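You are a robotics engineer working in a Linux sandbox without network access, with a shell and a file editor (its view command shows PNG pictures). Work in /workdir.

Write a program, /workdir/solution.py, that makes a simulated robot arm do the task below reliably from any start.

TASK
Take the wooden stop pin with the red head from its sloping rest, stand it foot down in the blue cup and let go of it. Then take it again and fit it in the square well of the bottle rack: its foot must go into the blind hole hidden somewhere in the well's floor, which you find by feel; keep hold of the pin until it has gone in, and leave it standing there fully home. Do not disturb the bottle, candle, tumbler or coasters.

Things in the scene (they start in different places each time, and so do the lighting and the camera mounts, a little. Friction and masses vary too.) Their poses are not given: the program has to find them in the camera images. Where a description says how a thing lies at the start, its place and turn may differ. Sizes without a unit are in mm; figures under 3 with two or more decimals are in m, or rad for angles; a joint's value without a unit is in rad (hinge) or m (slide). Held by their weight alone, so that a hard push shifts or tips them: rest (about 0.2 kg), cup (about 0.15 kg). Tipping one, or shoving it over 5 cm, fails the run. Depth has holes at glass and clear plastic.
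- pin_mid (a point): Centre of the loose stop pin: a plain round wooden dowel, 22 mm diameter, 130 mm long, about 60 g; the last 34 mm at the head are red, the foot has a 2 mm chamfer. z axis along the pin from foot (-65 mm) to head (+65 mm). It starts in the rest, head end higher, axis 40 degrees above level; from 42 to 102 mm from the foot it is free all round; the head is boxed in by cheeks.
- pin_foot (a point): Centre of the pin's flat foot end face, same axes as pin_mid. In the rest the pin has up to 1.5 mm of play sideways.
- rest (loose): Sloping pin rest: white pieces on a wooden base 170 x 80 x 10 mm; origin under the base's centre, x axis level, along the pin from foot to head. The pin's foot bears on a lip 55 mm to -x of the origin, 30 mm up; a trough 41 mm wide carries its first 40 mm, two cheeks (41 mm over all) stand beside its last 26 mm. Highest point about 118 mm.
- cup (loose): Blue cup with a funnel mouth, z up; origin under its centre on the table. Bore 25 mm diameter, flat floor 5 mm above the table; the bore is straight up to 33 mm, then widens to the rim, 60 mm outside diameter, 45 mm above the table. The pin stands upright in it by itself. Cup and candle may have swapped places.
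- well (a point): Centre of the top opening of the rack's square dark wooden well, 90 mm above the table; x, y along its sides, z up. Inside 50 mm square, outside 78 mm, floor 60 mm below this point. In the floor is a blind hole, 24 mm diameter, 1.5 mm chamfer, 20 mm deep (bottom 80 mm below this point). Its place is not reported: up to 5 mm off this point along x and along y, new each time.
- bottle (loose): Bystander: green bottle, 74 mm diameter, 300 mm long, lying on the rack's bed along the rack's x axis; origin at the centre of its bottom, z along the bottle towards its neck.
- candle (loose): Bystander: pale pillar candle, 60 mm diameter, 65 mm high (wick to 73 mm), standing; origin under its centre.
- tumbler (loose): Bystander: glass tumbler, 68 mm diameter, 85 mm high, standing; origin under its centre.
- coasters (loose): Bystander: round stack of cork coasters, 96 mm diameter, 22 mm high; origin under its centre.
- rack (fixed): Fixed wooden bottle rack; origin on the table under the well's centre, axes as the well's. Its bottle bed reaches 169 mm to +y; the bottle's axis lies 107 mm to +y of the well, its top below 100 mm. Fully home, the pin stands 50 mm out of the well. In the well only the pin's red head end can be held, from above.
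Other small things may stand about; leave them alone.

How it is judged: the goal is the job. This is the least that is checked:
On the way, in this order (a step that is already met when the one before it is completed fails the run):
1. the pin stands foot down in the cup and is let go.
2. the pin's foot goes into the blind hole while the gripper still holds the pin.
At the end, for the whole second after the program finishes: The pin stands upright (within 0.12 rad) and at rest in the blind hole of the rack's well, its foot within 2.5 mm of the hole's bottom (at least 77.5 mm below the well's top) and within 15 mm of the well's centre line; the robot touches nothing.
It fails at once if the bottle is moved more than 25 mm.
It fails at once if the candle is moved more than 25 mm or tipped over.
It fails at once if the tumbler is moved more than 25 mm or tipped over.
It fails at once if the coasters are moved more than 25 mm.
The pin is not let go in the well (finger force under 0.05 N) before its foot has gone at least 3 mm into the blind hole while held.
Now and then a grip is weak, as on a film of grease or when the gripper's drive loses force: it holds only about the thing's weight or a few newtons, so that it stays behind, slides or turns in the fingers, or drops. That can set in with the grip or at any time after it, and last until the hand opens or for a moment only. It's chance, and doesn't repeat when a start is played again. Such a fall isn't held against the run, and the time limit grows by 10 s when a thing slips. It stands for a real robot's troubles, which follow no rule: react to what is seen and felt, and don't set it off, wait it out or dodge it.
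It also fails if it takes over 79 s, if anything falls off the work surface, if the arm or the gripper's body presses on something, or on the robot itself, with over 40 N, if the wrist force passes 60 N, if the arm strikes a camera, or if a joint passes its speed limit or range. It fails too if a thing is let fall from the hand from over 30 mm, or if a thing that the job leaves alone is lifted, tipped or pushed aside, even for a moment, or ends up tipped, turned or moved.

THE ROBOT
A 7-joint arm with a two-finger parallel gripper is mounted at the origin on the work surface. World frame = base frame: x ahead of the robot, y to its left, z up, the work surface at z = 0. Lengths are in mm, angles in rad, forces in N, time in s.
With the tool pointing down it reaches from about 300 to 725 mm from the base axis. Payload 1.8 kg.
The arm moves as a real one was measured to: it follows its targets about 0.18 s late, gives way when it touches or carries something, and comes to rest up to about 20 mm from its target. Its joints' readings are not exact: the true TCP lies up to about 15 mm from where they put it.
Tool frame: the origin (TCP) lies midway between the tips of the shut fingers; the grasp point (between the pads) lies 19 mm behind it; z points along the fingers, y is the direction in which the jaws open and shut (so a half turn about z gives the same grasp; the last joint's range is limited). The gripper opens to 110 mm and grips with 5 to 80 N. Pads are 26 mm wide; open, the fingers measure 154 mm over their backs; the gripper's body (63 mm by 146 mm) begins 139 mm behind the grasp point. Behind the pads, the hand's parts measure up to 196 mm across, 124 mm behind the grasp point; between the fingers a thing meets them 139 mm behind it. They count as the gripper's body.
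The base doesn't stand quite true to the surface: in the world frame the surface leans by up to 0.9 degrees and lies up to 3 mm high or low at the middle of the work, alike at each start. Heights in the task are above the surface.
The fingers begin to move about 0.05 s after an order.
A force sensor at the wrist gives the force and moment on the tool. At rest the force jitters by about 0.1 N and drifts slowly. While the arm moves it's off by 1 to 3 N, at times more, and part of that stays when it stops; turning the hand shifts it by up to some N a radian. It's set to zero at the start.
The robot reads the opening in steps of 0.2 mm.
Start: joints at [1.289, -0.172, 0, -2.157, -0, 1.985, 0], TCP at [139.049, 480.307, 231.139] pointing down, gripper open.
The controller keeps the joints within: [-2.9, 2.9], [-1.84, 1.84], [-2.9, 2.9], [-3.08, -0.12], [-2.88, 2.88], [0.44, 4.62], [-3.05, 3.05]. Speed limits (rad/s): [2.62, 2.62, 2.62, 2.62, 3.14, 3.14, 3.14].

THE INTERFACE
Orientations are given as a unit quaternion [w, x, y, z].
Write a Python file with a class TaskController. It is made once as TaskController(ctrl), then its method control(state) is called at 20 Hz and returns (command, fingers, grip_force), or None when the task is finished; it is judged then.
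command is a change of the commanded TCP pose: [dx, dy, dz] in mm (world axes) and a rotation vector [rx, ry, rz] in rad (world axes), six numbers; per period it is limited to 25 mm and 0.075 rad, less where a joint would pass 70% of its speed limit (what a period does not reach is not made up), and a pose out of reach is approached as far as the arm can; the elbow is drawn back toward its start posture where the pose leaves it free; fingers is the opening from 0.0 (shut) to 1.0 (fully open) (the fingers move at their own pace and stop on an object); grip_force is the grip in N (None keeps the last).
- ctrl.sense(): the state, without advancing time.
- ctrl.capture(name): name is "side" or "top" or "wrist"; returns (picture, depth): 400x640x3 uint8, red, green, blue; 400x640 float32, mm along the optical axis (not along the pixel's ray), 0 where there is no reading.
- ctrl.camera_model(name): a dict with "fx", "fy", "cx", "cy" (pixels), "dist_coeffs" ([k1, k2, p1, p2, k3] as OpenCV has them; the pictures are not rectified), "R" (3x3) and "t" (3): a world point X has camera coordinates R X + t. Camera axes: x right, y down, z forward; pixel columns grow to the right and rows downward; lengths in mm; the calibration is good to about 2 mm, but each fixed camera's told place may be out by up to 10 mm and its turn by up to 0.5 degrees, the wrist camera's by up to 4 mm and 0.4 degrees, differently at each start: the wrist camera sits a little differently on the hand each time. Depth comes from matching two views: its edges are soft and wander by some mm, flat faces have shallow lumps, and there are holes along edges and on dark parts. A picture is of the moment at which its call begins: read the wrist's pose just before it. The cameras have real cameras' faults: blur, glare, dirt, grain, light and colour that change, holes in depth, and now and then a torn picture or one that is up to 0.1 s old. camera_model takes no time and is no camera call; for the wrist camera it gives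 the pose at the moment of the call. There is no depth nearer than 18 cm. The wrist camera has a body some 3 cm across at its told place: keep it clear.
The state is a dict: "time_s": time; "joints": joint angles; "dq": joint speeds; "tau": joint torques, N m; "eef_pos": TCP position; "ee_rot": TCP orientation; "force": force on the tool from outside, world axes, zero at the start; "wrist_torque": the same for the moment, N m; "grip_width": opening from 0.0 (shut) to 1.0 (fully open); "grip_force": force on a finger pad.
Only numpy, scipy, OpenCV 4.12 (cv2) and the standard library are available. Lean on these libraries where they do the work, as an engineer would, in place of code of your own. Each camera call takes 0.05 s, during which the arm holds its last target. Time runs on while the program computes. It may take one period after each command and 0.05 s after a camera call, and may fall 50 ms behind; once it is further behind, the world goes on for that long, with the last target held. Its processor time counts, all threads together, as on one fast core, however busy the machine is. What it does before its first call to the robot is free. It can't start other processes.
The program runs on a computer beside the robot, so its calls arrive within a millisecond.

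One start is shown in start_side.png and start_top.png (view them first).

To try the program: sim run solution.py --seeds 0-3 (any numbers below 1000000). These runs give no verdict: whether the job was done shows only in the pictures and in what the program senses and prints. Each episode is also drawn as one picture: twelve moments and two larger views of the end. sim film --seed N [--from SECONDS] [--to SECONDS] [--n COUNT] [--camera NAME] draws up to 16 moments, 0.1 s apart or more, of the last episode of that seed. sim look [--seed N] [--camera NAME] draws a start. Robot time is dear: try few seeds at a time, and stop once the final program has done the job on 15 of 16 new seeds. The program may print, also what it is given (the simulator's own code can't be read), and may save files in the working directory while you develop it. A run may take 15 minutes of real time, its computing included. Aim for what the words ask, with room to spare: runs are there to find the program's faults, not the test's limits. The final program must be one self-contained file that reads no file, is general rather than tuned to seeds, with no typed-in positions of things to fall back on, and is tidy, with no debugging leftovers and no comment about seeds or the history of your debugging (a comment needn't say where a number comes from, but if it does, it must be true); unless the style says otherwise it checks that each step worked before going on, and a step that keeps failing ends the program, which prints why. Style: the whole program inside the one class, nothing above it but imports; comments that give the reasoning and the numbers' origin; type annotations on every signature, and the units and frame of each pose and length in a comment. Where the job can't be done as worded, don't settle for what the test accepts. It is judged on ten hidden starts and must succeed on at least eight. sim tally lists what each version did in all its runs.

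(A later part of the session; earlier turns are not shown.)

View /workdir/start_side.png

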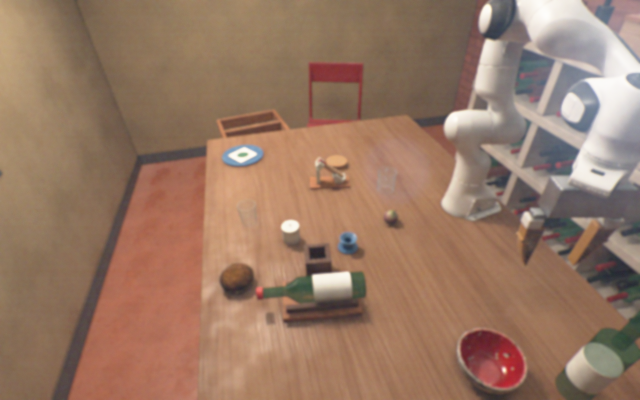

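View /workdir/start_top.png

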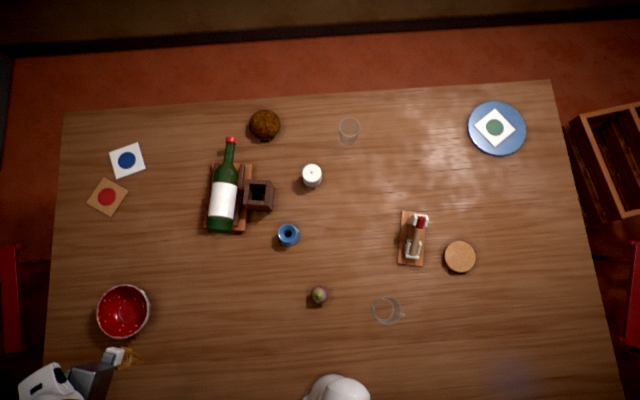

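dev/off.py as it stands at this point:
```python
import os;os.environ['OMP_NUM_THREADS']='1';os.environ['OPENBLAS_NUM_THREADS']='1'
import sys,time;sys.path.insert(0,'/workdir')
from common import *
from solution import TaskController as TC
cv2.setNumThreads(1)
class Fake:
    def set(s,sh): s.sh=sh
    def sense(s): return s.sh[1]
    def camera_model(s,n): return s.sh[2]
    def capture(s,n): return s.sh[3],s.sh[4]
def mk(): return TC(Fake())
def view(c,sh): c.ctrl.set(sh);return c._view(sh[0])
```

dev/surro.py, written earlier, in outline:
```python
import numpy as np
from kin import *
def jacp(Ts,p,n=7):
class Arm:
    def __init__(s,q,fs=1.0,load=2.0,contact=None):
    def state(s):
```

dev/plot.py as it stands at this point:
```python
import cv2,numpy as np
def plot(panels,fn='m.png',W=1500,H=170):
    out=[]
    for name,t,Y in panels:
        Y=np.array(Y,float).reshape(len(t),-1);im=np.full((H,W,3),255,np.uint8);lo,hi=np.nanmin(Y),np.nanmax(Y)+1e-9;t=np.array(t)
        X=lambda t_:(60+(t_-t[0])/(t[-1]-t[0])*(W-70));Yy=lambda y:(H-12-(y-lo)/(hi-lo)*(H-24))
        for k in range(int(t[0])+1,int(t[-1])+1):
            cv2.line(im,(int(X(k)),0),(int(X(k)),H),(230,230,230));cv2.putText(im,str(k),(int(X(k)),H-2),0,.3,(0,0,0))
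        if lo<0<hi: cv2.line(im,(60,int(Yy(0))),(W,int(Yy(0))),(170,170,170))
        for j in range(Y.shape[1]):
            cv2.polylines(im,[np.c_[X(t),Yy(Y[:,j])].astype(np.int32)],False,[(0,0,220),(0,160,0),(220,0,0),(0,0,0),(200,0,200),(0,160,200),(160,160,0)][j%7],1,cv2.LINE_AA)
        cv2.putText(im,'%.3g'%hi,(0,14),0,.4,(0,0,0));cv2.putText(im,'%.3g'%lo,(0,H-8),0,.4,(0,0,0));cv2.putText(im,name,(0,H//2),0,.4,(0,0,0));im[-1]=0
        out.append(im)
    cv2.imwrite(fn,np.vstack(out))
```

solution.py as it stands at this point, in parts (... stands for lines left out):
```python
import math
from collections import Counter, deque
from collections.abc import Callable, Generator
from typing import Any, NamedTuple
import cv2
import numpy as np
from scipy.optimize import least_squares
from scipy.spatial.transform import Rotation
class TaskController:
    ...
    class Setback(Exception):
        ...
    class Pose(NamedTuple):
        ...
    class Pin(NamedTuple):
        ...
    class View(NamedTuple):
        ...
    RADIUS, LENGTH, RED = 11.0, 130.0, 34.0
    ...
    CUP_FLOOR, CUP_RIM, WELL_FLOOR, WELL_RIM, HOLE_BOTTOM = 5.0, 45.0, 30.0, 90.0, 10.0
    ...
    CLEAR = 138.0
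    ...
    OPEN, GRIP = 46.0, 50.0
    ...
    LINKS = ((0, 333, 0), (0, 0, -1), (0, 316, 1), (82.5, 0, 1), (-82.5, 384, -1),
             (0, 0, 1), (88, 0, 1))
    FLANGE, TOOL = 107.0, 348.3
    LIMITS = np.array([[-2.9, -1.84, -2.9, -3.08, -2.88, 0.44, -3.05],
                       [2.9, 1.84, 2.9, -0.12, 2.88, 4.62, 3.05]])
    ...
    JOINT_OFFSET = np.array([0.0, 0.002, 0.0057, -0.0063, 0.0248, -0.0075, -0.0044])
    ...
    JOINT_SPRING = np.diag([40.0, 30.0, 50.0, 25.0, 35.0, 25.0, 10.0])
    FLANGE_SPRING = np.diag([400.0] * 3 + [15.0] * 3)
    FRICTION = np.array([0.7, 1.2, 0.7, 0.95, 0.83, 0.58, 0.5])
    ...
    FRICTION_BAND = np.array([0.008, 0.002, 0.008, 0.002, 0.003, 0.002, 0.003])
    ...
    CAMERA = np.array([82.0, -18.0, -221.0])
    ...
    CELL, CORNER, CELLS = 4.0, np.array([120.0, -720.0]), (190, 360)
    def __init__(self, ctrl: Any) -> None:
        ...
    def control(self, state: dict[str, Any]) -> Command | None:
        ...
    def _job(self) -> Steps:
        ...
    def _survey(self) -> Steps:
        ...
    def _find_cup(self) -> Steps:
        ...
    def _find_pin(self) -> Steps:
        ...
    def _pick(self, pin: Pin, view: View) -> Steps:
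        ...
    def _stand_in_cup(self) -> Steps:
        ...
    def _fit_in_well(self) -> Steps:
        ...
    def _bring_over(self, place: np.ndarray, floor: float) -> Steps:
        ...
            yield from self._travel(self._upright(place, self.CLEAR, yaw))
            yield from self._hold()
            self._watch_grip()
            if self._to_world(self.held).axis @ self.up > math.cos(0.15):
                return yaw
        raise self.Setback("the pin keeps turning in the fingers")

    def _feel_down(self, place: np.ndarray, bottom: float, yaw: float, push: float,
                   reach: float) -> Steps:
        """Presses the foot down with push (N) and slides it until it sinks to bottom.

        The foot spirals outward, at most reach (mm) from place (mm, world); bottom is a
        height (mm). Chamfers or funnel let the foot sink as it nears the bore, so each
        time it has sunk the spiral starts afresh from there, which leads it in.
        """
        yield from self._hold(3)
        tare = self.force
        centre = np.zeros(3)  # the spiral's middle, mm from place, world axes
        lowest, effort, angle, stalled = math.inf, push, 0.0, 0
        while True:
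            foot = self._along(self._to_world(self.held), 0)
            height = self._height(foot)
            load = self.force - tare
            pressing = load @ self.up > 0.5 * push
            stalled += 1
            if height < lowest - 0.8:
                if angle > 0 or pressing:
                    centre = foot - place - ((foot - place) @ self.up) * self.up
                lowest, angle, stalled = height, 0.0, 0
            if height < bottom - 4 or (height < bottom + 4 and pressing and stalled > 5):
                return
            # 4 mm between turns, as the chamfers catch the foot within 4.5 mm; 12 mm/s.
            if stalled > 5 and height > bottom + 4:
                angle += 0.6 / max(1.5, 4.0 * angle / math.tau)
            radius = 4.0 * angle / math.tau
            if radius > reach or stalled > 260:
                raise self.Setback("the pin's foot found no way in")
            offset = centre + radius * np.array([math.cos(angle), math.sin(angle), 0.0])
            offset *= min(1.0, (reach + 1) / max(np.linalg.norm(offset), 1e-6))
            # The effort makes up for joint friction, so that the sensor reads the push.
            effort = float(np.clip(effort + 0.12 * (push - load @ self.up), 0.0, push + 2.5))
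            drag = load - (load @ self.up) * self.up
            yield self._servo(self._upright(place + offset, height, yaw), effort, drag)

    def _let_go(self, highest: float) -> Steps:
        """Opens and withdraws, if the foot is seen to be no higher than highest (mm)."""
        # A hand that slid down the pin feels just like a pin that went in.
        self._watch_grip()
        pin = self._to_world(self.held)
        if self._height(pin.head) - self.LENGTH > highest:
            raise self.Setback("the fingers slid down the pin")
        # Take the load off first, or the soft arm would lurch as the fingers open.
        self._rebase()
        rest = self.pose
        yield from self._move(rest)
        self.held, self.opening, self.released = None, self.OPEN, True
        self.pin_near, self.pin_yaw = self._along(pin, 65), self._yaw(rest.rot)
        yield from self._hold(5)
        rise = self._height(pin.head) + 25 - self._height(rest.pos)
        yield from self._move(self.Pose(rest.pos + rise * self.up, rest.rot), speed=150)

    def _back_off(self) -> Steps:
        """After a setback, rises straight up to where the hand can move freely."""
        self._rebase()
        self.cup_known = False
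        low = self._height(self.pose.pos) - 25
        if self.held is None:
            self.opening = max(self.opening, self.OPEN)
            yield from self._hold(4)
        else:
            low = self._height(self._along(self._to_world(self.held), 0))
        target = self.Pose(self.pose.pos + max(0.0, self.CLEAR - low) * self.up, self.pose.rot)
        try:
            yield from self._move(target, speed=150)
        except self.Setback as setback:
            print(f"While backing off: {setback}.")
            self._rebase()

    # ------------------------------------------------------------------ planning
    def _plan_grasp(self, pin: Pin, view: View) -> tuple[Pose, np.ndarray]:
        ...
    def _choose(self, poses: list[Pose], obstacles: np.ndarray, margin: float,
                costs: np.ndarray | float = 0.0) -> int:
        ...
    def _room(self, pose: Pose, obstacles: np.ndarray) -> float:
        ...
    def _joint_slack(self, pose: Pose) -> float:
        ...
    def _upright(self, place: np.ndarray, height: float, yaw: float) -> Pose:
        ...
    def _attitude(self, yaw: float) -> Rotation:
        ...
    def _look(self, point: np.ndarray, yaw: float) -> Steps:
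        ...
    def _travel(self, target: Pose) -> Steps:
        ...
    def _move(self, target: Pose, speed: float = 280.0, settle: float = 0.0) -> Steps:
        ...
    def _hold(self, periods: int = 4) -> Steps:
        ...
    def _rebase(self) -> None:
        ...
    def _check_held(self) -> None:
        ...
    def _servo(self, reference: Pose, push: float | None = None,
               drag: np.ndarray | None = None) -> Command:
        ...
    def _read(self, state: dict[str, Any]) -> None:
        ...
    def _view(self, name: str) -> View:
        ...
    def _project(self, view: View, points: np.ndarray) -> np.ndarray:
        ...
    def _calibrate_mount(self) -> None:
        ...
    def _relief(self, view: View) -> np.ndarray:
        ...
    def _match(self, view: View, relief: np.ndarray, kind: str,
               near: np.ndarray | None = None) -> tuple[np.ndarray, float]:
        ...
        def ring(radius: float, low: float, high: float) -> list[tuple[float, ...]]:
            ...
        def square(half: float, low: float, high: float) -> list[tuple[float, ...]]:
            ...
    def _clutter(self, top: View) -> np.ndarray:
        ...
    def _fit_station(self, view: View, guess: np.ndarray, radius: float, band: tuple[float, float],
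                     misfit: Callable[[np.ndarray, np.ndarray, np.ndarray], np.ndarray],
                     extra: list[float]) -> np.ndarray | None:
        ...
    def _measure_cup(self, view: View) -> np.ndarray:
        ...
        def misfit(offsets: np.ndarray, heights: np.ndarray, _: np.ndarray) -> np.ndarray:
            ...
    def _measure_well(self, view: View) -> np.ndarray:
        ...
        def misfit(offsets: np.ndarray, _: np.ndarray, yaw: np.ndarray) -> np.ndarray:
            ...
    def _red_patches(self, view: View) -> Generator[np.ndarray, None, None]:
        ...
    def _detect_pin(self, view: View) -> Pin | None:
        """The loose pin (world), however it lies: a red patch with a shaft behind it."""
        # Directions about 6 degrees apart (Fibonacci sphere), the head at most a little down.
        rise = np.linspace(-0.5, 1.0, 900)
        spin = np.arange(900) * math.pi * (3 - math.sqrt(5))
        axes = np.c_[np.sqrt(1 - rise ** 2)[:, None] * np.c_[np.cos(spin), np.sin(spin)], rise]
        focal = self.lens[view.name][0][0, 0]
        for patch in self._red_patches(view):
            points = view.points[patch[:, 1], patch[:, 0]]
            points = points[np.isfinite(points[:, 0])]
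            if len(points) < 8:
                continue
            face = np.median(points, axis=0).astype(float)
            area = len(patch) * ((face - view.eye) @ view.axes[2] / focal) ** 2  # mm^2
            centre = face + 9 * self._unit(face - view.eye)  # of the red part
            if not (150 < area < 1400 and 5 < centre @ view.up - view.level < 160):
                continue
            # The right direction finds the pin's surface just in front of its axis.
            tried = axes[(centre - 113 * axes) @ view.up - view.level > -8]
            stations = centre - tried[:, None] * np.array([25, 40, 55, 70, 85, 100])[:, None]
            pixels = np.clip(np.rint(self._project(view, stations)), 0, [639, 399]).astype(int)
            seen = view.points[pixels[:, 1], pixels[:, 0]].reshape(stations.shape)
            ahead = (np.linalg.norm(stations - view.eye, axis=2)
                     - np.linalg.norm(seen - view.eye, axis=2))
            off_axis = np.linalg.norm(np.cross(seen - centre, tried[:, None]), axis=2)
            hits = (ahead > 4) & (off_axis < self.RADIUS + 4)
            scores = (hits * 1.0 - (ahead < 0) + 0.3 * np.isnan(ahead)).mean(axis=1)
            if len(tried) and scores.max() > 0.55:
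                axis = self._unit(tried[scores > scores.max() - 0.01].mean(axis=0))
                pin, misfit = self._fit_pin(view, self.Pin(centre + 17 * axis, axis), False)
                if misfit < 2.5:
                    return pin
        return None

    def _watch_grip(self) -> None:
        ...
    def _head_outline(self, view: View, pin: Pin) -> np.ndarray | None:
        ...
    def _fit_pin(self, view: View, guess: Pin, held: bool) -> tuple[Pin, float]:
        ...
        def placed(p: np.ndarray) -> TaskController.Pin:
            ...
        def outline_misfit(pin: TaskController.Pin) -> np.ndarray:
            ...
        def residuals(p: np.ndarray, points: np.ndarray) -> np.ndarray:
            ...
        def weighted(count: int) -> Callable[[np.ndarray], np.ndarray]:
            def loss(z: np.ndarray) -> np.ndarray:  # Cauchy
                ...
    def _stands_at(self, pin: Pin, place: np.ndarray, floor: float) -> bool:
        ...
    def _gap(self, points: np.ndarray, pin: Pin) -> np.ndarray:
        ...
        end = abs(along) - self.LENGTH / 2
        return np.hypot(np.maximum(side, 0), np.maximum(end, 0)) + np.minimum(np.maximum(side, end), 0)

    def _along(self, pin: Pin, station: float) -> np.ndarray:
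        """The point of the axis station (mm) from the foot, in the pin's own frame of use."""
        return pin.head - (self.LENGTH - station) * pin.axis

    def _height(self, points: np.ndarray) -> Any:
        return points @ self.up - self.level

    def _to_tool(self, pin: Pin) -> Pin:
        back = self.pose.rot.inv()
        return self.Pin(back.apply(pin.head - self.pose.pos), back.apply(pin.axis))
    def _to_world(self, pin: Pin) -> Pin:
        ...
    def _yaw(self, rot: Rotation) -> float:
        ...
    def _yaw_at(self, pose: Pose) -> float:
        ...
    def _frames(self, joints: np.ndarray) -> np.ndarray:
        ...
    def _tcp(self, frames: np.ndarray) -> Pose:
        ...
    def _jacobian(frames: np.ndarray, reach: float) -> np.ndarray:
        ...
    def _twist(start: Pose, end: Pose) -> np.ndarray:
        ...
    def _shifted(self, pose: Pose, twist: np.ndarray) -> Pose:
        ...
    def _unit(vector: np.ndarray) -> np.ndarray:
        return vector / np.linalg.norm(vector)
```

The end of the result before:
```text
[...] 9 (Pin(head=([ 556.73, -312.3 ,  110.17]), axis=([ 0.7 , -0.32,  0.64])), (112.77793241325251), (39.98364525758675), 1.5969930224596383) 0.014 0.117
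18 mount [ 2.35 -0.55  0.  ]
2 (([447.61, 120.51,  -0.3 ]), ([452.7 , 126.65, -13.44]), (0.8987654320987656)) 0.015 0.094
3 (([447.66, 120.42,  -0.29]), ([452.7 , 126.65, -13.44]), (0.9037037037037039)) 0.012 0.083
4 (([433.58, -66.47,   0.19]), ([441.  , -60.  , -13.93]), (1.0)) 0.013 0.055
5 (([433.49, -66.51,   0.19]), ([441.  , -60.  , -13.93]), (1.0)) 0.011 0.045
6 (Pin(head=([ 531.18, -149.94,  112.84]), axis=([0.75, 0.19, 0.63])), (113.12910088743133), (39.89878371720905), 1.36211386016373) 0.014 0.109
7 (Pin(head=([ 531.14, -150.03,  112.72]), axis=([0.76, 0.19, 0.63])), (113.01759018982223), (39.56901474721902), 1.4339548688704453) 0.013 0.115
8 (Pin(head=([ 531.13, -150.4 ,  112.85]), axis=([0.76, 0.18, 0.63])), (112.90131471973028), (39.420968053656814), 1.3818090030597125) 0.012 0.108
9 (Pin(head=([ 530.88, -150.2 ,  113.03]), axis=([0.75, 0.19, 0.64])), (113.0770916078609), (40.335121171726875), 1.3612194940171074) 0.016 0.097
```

```bash
cd /workdir; python3 - <<'E'
s=open('solution.py').read()
s=s.replace("""            hits = (ahead > 4) & (off_axis < self.RADIUS + 4)
            scores = (hits * 1.0 - (ahead < 0) + 0.3 * np.isnan(ahead)).mean(axis=1)
""","""            hits = (ahead > 4) & (off_axis < self.RADIUS + 4)
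            # A shaft hidden behind its own head counts for less than one that is seen.
            scores = (hits * np.where(ahead < 28, 1.0, 0.65) - (ahead < 0)
                      + 0.3 * np.isnan(ahead)).mean(axis=1)
""")
open('solution.py','w').write(s)
E
cat > dev/t2.py <<'E'
from off import *
from surro import Arm
from plot import plot
TC.JOINT_OFFSET=np.zeros(7)
def trial(a,show=False):
    k,mu,fs=a;rng=np.random.default_rng(k);W=np.array([rng.uniform(440,660),rng.uniform(70,300),0]);hole=W[:2]+rng.uniform(-5,5,2)+rng.normal(0,1.2,2)
    c=mk();c.up=np.array([0,0,1.]);c.level=0;yaw=rng.choice([-1.,0.3,1.5]);c.held=TC.Pin(np.array([0,0,-34.]),np.array([0,0,-1.]))
    P=c._upright(W,60,yaw);az=np.arctan2(W[1],W[0]);q=np.array([az,0,0,-2.1,0,2.1,az-yaw])
    for i in range(20):
        F=c._frames(q);J=c._jacobian(F,348.3)*[1,1,0,1,1,1,1];q+=np.linalg.pinv(J)@c._twist(c._tcp(F),P)*.7
    anchor=[None]
    def contact(p,v):
        d=p[:2]-hole;r=np.linalg.norm(d)+1e-9;z=p[2]-30;u=np.r_[d/r,0];e=np.array([0,0,1.]);cs=[]
        if r>1:
            o=[(-z,e),((r-4.5-z)*.707,(e-u)*.707),(r-1,-u)];pen,n=min(o,key=lambda t:t[0])
            if pen>0: cs.append((pen,n))
        if z<-20: cs.append((-20-z,e))
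        F=np.zeros(3)
        if not cs: anchor[0]=None;return F
        N=0
        for pen,n in cs: f=max(0,15*pen-.1*(v@n));F+=f*n;N+=f
        if anchor[0] is None: anchor[0]=p.copy()
        t=p-anchor[0];t-=n*(t@n);L=np.linalg.norm(t)*6
        if L>mu*N: t*=mu*N/L
        anchor[0]=p-t;return F-6*t
    arm=Arm(q,fs,2.6,contact);res={}
    def job():
        c.command=c.reported;from collections import deque;c.path=deque([c.pose]*6,maxlen=6);c.trim=np.zeros(7)
        yield from c._move(c._upright(W,36,yaw),120,1.0);res['t0']=arm.t
        try: yield from c._feel_down(W,10,yaw,4.,11.);res['ok']=1
        except c.Setback as e: res['ok']=0
    c.script=job();L=[];bias=np.zeros(3)
    while True:
        st=arm.state();bias=.9*bias+rng.normal(0,.15,3);st['force']=st['force']+bias
        cmd=c.control(st)
        if cmd is None:break
        arm.step(cmd[0]);f=c._along(c._to_world(c.held),0);L.append(np.r_[arm.t,f-W,arm.F,(c.path[1].pos-W)[:2]])
    L=np.array(L)
    if show: plot([('xy',L[:,0],L[:,[1,2,7,8]]),('z',L[:,0],L[:,3].clip(25,32)),('F',L[:,0],L[:,4:7])],H=250)
    return k,mu,fs,res['ok'],round(arm.t-res['t0'],1),(hole-W[:2]).round(1),round(abs(L[:,4:7]).max(),1),round(L[-1,3],1)
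if __name__=='__main__':
    from multiprocessing import Pool
    with Pool(4) as p: R=p.map(trial,[(k,[.3,.6,.9][k%3],[1,.85,1.2,1][k%4]) for k in range(36)])
    for r in R: print(*r)
    trial(max(R,key=lambda r:r[4])[:3],True)
E
python3 dev/t2.py
```

View /workdir/m.png

```text
0 0.3 1 1 1.2 [-5.2 -4.4] 13.4 9.6
1 0.6 0.85 1 3.8 [-2.5  5. ] 10.6 9.6
2 0.9 1.2 1 13.7 [ 5.3 -2.7] 12.9 13.4
3 0.3 1 1 4.7 [2.5 0.6] 9.6 9.6
4 0.6 1 1 5.9 [ 2.8 -4.2] 10.7 9.6
5 0.9 0.85 1 3.3 [ 1.5 -2. ] 9.0 11.0
6 0.3 1.2 1 1.1 [-2.8 -1.4] 12.6 9.5
7 0.6 1 1 3.0 [ 2.2 -3.9] 12.2 9.6
8 0.9 1 1 5.3 [-4.6  2.7] 11.0 9.6
9 0.3 0.85 1 3.3 [2.4 2.2] 11.8 9.6
10 0.6 1.2 1 3.6 [ 3.  -3.4] 10.7 14.0
11 0.9 1 1 11.1 [ 0.7 -5.3] 10.1 9.6
12 0.3 1 1 2.8 [-1.2 -4.7] 10.0 9.6
13 0.6 0.85 1 5.3 [ 4.7 -1.9] 10.1 9.5
14 0.9 1.2 1 12.0 [1.6 5.1] 10.2 9.6
15 0.3 1 1 1.3 [-1.1 -5.2] 12.3 9.7
16 0.6 1 1 1.6 [-1.9 -2. ] 9.3 9.6
17 0.9 0.85 1 1.3 [-1.7 -1.3] 7.1 9.6
18 0.3 1.2 1 3.0 [ 0.2 -3.1] 9.5 9.6
19 0.6 1 1 5.6 [-1.5 -6.1] 10.4 9.7
20 0.9 1 1 2.4 [-3.3 -0.4] 10.4 12.9
21 0.3 0.85 1 4.0 [ 2.  -5.1] 10.3 9.6
22 0.6 1.2 1 1.2 [-2.4 -0.4] 14.9 9.7
23 0.9 1 1 6.3 [-3.2 -6.4] 12.9 10.5
24 0.3 1 1 3.2 [ 0.3 -0.2] 10.6 9.6
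25 0.6 0.85 1 1.2 [-2.8 -0.2] 15.3 9.6
26 0.9 1.2 1 5.3 [-2.7  1.6] 12.8 12.6
27 0.3 1 1 1.1 [-2.7 -2. ] 14.5 9.6
28 0.6 1 1 7.8 [ 3.  -3.6] 12.7 9.5
29 0.9 0.85 1 4.8 [ 0.3 -2.6] 8.5 9.6
30 0.3 1.2 1 3.6 [-4.4  3.8] 12.9 9.5
31 0.6 1 1 3.9 [2.6 0. ] 12.6 13.3
32 0.9 1 1 7.3 [-2. -4.] 11.2 13.0
33 0.3 0.85 1 1.9 [ 2.2 -1.3] 12.0 9.6
34 0.6 1.2 1 3.6 [-1.8  1.3] 12.1 9.5
35 0.9 1 0 8.7 [6.1 4.5] 10.3 29.7
```

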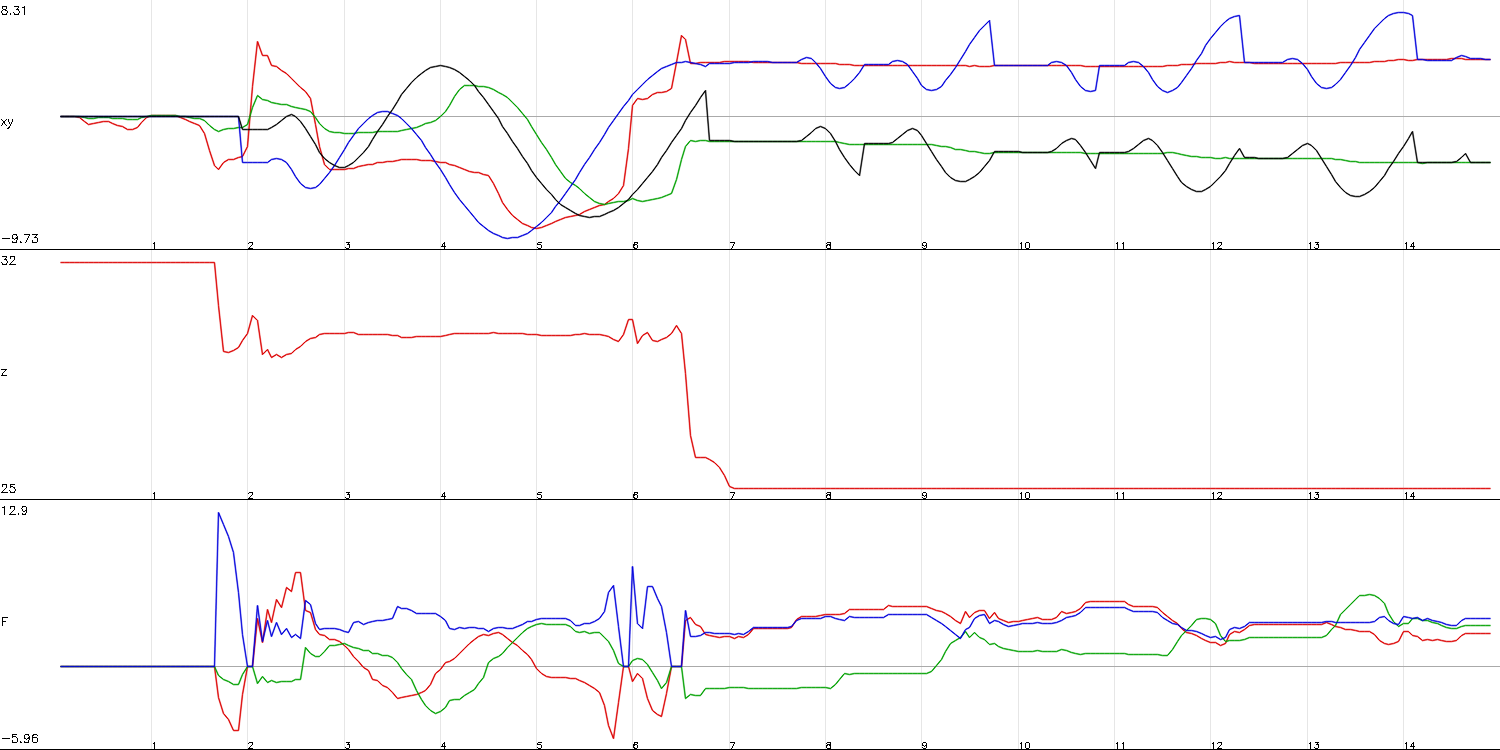

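```bash
cd /workdir; python3 - <<'E'
s=open('solution.py').read()
i=s.index("    def _feel_down(");j=s.index("    def _let_go(")
s=s[:i]+'''    def _feel_down(self, place: np.ndarray, bottom: float, yaw: float, push: float,
                   reach: float) -> Steps:
        """Works the foot down to the height bottom (mm) in a bore that is up to reach (mm)
        from place (mm, world), pressing with about push (N).

        Chamfers or funnel let the foot sink as it nears the bore, so sinking as far as it
        will and spiralling from there, in turn, leads it in.
        """
        yield from self._hold(3)
        tare, spot = self.force, place
        for _ in range(6):
            yield from self._sink(spot, bottom, yaw, push, tare)
            if self._height(self._foot()) < bottom + 4:
                # Seat it: a harder push gets past any rubbing in the bore.
                yield from self._sink(self._foot(), bottom, yaw, 2 * push, tare)
                return
            if not (yield from self._spiral(place, reach, yaw, push, tare)):
                break
            spot = self._foot()
        raise self.Setback("the pin's foot found no way in")

    def _sink(self, spot: np.ndarray, bottom: float, yaw: float, push: float,
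              tare: np.ndarray) -> Steps:
        """Lowers the foot at spot (mm, world) until push (N) moves it no further or it is
        past the height bottom (mm). tare is the sensor's reading without contact (N, world)."""
        self._rebase()
        height = lowest = self._height(self._foot())
        stalled = 0
        for _ in range(100):
            load, actual = self.force - tare, self._height(self._foot())
            upward = load @ self.up
            stalled = stalled + 1 if upward > 0.6 * push else 0
            if actual < lowest - 0.5:
                lowest, stalled = actual, 0
            if stalled > 4 or actual < bottom - 4:
                return
            # 24 mm/s at most, less as the push builds up.
            height -= float(np.clip(1.2 * (1 - upward / push), -0.6, 1.2))
            # Give way to a sideways force beyond the sensor's noise: it points to the bore.
            side = load - upward * self.up
            spot = spot + 0.15 * self._unit(side) * np.clip(np.linalg.norm(side) - 1.0, 0.0, 3.0)
            yield self._servo(self._upright(spot, height, yaw))

    def _spiral(self, place: np.ndarray, reach: float, yaw: float, push: float,
                tare: np.ndarray) -> Steps:
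        """Slides the foot outward under push (N), within reach (mm) of place (mm, world).
        Returns whether it dipped. tare is as for _sink."""
        self._rebase()
        centre, effort, angle = self._foot(), push, 0.0
        level = self._height(centre)
        # 4 mm between turns, as the two chamfers catch the foot within 4.5 mm.
        while (radius := 4.0 * angle / math.tau) < reach + 2:
            height = self._height(self._foot())
            if height < level - 1.0:
                return True
            angle += 0.55 / max(1.5, radius)  # 11 mm/s
            offset = centre + radius * np.array([math.cos(angle), math.sin(angle), 0.0]) - place
            offset *= reach / max(math.hypot(*offset[:2]), reach)
            load = self.force - tare
            upward = load @ self.up
            # The effort makes up for joint friction, so that the sensor reads the push.
            effort = float(np.clip(effort + 0.1 * (push - upward), 0.0, push + 3))
            yield self._servo(self._upright(place + offset, height, yaw), effort,
                              load - upward * self.up)
        return False

'''+s[j:]
s=s.replace("self._along(self._to_world(self.held), 0)","self._foot()")
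s=s.replace('''    def _height(self''','''    def _foot(self) -> np.ndarray:
        """The held pin's foot (mm, world)."""
        return self._along(self._to_world(self.held), 0)

    def _height(self''')
s=s.replace("return vector / np.linalg.norm(vector)","return vector / max(np.linalg.norm(vector), 1e-9)")
s=s.replace("push=4.0","push=3.5")
open('solution.py','w').write(s)
E
sed -i 's/yaw,4.,11./yaw,3.5,11./' dev/t2.py; python3 dev/t2.py
```

View /workdir/m.png

```text
0 0.3 1 1 5.9 [-5.2 -4.4] 8.8 9.5
1 0.6 0.85 1 4.9 [-2.5  5. ] 9.6 9.6
2 0.9 1.2 1 5.4 [ 5.3 -2.7] 12.1 9.7
3 0.3 1 1 2.0 [2.5 0.6] 8.3 9.7
4 0.6 1 1 4.1 [ 2.8 -4.2] 10.4 9.7
5 0.9 0.85 1 3.9 [ 1.5 -2. ] 6.9 9.6
6 0.3 1.2 1 3.4 [-2.8 -1.4] 6.5 9.6
7 0.6 1 1 3.7 [ 2.2 -3.9] 8.3 9.7
8 0.9 1 1 5.4 [-4.6  2.7] 11.0 9.6
9 0.3 0.85 1 2.5 [2.4 2.2] 6.7 9.6
10 0.6 1.2 1 5.3 [ 3.  -3.4] 7.1 9.6
11 0.9 1 1 9.2 [ 0.7 -5.3] 10.1 9.5
12 0.3 1 1 3.8 [-1.2 -4.7] 9.5 9.5
13 0.6 0.85 1 4.3 [ 4.7 -1.9] 10.3 9.5
14 0.9 1.2 1 5.0 [1.6 5.1] 7.5 9.5
15 0.3 1 1 6.4 [-1.1 -5.2] 8.9 9.6
16 0.6 1 1 3.5 [-1.9 -2. ] 7.8 9.5
17 0.9 0.85 1 3.2 [-1.7 -1.3] 9.4 9.5
18 0.3 1.2 1 2.4 [ 0.2 -3.1] 9.5 9.6
19 0.6 1 1 6.6 [-1.5 -6.1] 8.7 9.6
20 0.9 1 1 3.0 [-3.3 -0.4] 8.8 9.7
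21 0.3 0.85 1 4.0 [ 2.  -5.1] 13.3 9.5
22 0.6 1.2 1 3.1 [-2.4 -0.4] 10.6 9.6
23 0.9 1 1 6.2 [-3.2 -6.4] 9.6 9.5
24 0.3 1 1 2.3 [ 0.3 -0.2] 7.2 9.5
25 0.6 0.85 1 3.4 [-2.8 -0.2] 11.8 9.6
26 0.9 1.2 1 6.6 [-2.7  1.6] 7.8 9.6
27 0.3 1 1 3.4 [-2.7 -2. ] 8.5 9.6
28 0.6 1 1 4.2 [ 3.  -3.6] 12.9 9.5
29 0.9 0.85 1 3.4 [ 0.3 -2.6] 7.7 9.7
30 0.3 1.2 1 4.7 [-4.4  3.8] 8.5 9.6
31 0.6 1 1 2.4 [2.6 0. ] 11.9 9.6
32 0.9 1 1 3.9 [-2. -4.] 9.2 9.6
33 0.3 0.85 1 2.5 [ 2.2 -1.3] 6.5 9.6
34 0.6 1.2 1 4.7 [-1.8  1.3] 7.7 9.6
35 0.9 1 1 8.1 [6.1 4.5] 12.4 9.7
```

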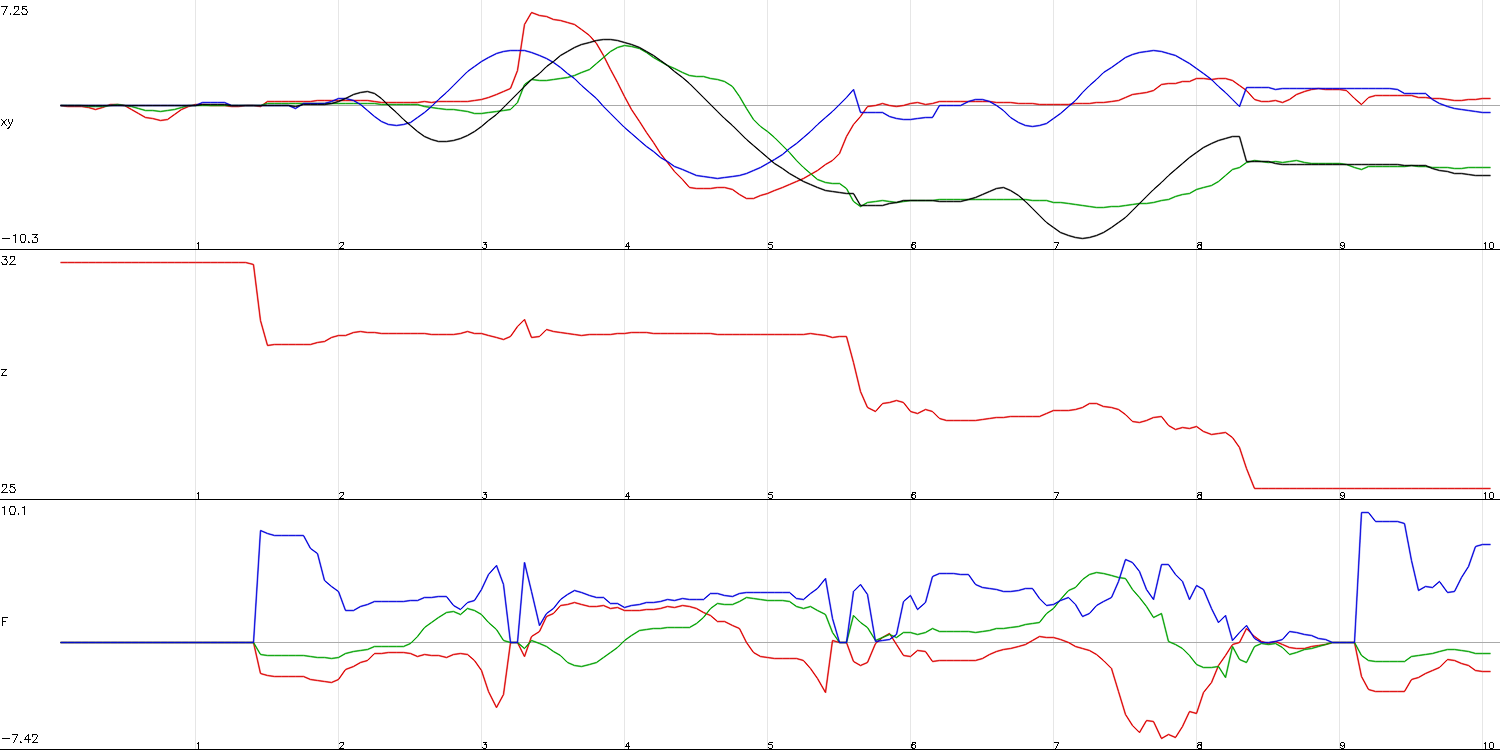

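```bash
cd /workdir; cat > dev/tail.py <<'E'


import pickle as _pk, inspect as _in, time as _tm, traceback as _tb
_Base = TaskController
class _Spy:
    def __init__(s, c): s.c = c; s.shots = []
    def sense(s): s.st = s.c.sense(); return s.st
    def camera_model(s, n): s.m = s.c.camera_model(n); return s.m
    def capture(s, n):
        im, d = s.c.capture(n); s.shots.append((n, dict(s.st), s.m, im, d, s.owner.held and tuple(s.owner.held))); return im, d
class TaskController(_Base):
    def __init__(s, c):
        super().__init__(_Spy(c)); s.ctrl.owner = s; s.log = []; s.t = 0; s.out = []
        np.set_printoptions(precision=2, suppress=True, linewidth=200)
    def control(s, st):
        s.t = st['time_s']
        try: c = super().control(st)
        except Exception: _tb.print_exc(); print(_tb.format_exc()); c = None
        s.log.append((dict(st), s.pose.pos, s.path[1].pos, s._foot() if s.held else np.full(3, np.nan), s._height(s._foot()) if s.held else np.nan))
        if c is None:
            key = '%.0f' % (abs(s.ctrl.shots[0][2]['t'][1]) * 1000); print('key', key)
            _pk.dump((s.log, s.ctrl.shots, dict(well=getattr(s, 'well', 0), cup=getattr(s, 'cup', 0), mount=s.mount)), open('/workdir/dev/d/run_%s.pkl' % key, 'wb'))
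        return c
    def say(s, *a): print('%5.1f' % s.t, *a)
    def _find_pin(s):
        p, v = yield from super()._find_pin(); s.say('pin', p.head, p.axis, 'h %.1f' % s._height(p.head), 'cup', (s._along(p, 0) - s.cup)[:2], 'well', (s._along(p, 0) - s.well)[:2]); return p, v
    def _watch_grip(s):
        a = s.held; super()._watch_grip(); s.say('held', s.held.head, s.held.axis, 'dfoot', s._along(s.held, 0) - s._along(a, 0), 'mis %.1f' % s.mis, 'w %.1f' % s.width, 'footh %.1f' % s._height(s._foot()), 'yaw %.2f' % s._yaw(s.pose.rot))
    def _fit_pin(s, *a):
        r = super()._fit_pin(*a); s.mis = r[1]; return r
    def _sink(s, *a):
        yield from super()._sink(*a); s.say('sank %.1f' % s._height(s._foot()), (s._foot() - a[0])[:2], s.force - a[4])
    def _spiral(s, *a):
        r = yield from super()._spiral(*a); s.say('spiral', r, (s._foot() - a[0])[:2]); return r
    def _back_off(s):
        s.say('back off'); yield from super()._back_off()
E
cat > dev/go.sh <<'E'
cat solution.py dev/tail.py $2 > dev/dbg.py; sim run dev/dbg.py --seeds $1
E
sh dev/go.sh 0
```

```text
seed 0: ran (34.01 s, 0.51 s of it while the program computed)
  peaks (forces smoothed over 0.04 s; joint_speed as a share of its limit): {'wrist_N': 5.23, 'joint_speed': 0.69}
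  printed:
      6.2 pin [ 616.94 -319.05  111.58] [ 0.65 -0.42  0.63] h 115.2 cup [  20.44 -196.35] well [-123.22 -537.23]
     12.5 held [ 48.5    0.01 -54.97] [ 0.77  0.   -0.64] dfoot [-0.26 -0.01 -0.78] mis 0.9 w 18.7 footh 138.5 yaw -0.92
     17.5 sank 4.7 [ 1.25 -0.95] [-0.57  0.22  1.83]
     18.1 sank 4.6 [ 3.55 -1.47] [-1.3   0.26  5.81]
     18.1 held [ 48.29   0.01 -54.53] [ 0.77  0.   -0.64] dfoot [-0.48  0.01  0.12] mis 0.9 w 18.7 footh 4.1 yaw -0.92
     21.6 pin [520.63 -68.77 133.6 ] [0.09 0.02 1.  ] h 135.7 cup [-3.75 -4.28] well [-147.41 -345.16]
    Trying again: the held pin cannot be made out.
     27.7 back off
    Trying again: the held pin cannot be made out.
     29.2 back off
    Trying again: the held pin cannot be made out.
     30.8 back off
    Giving up: the held pin cannot be made out, four times over.
    key 566398
seed 0 drawn, picture: /workdir/pics/film_32_0.png
1 run
```

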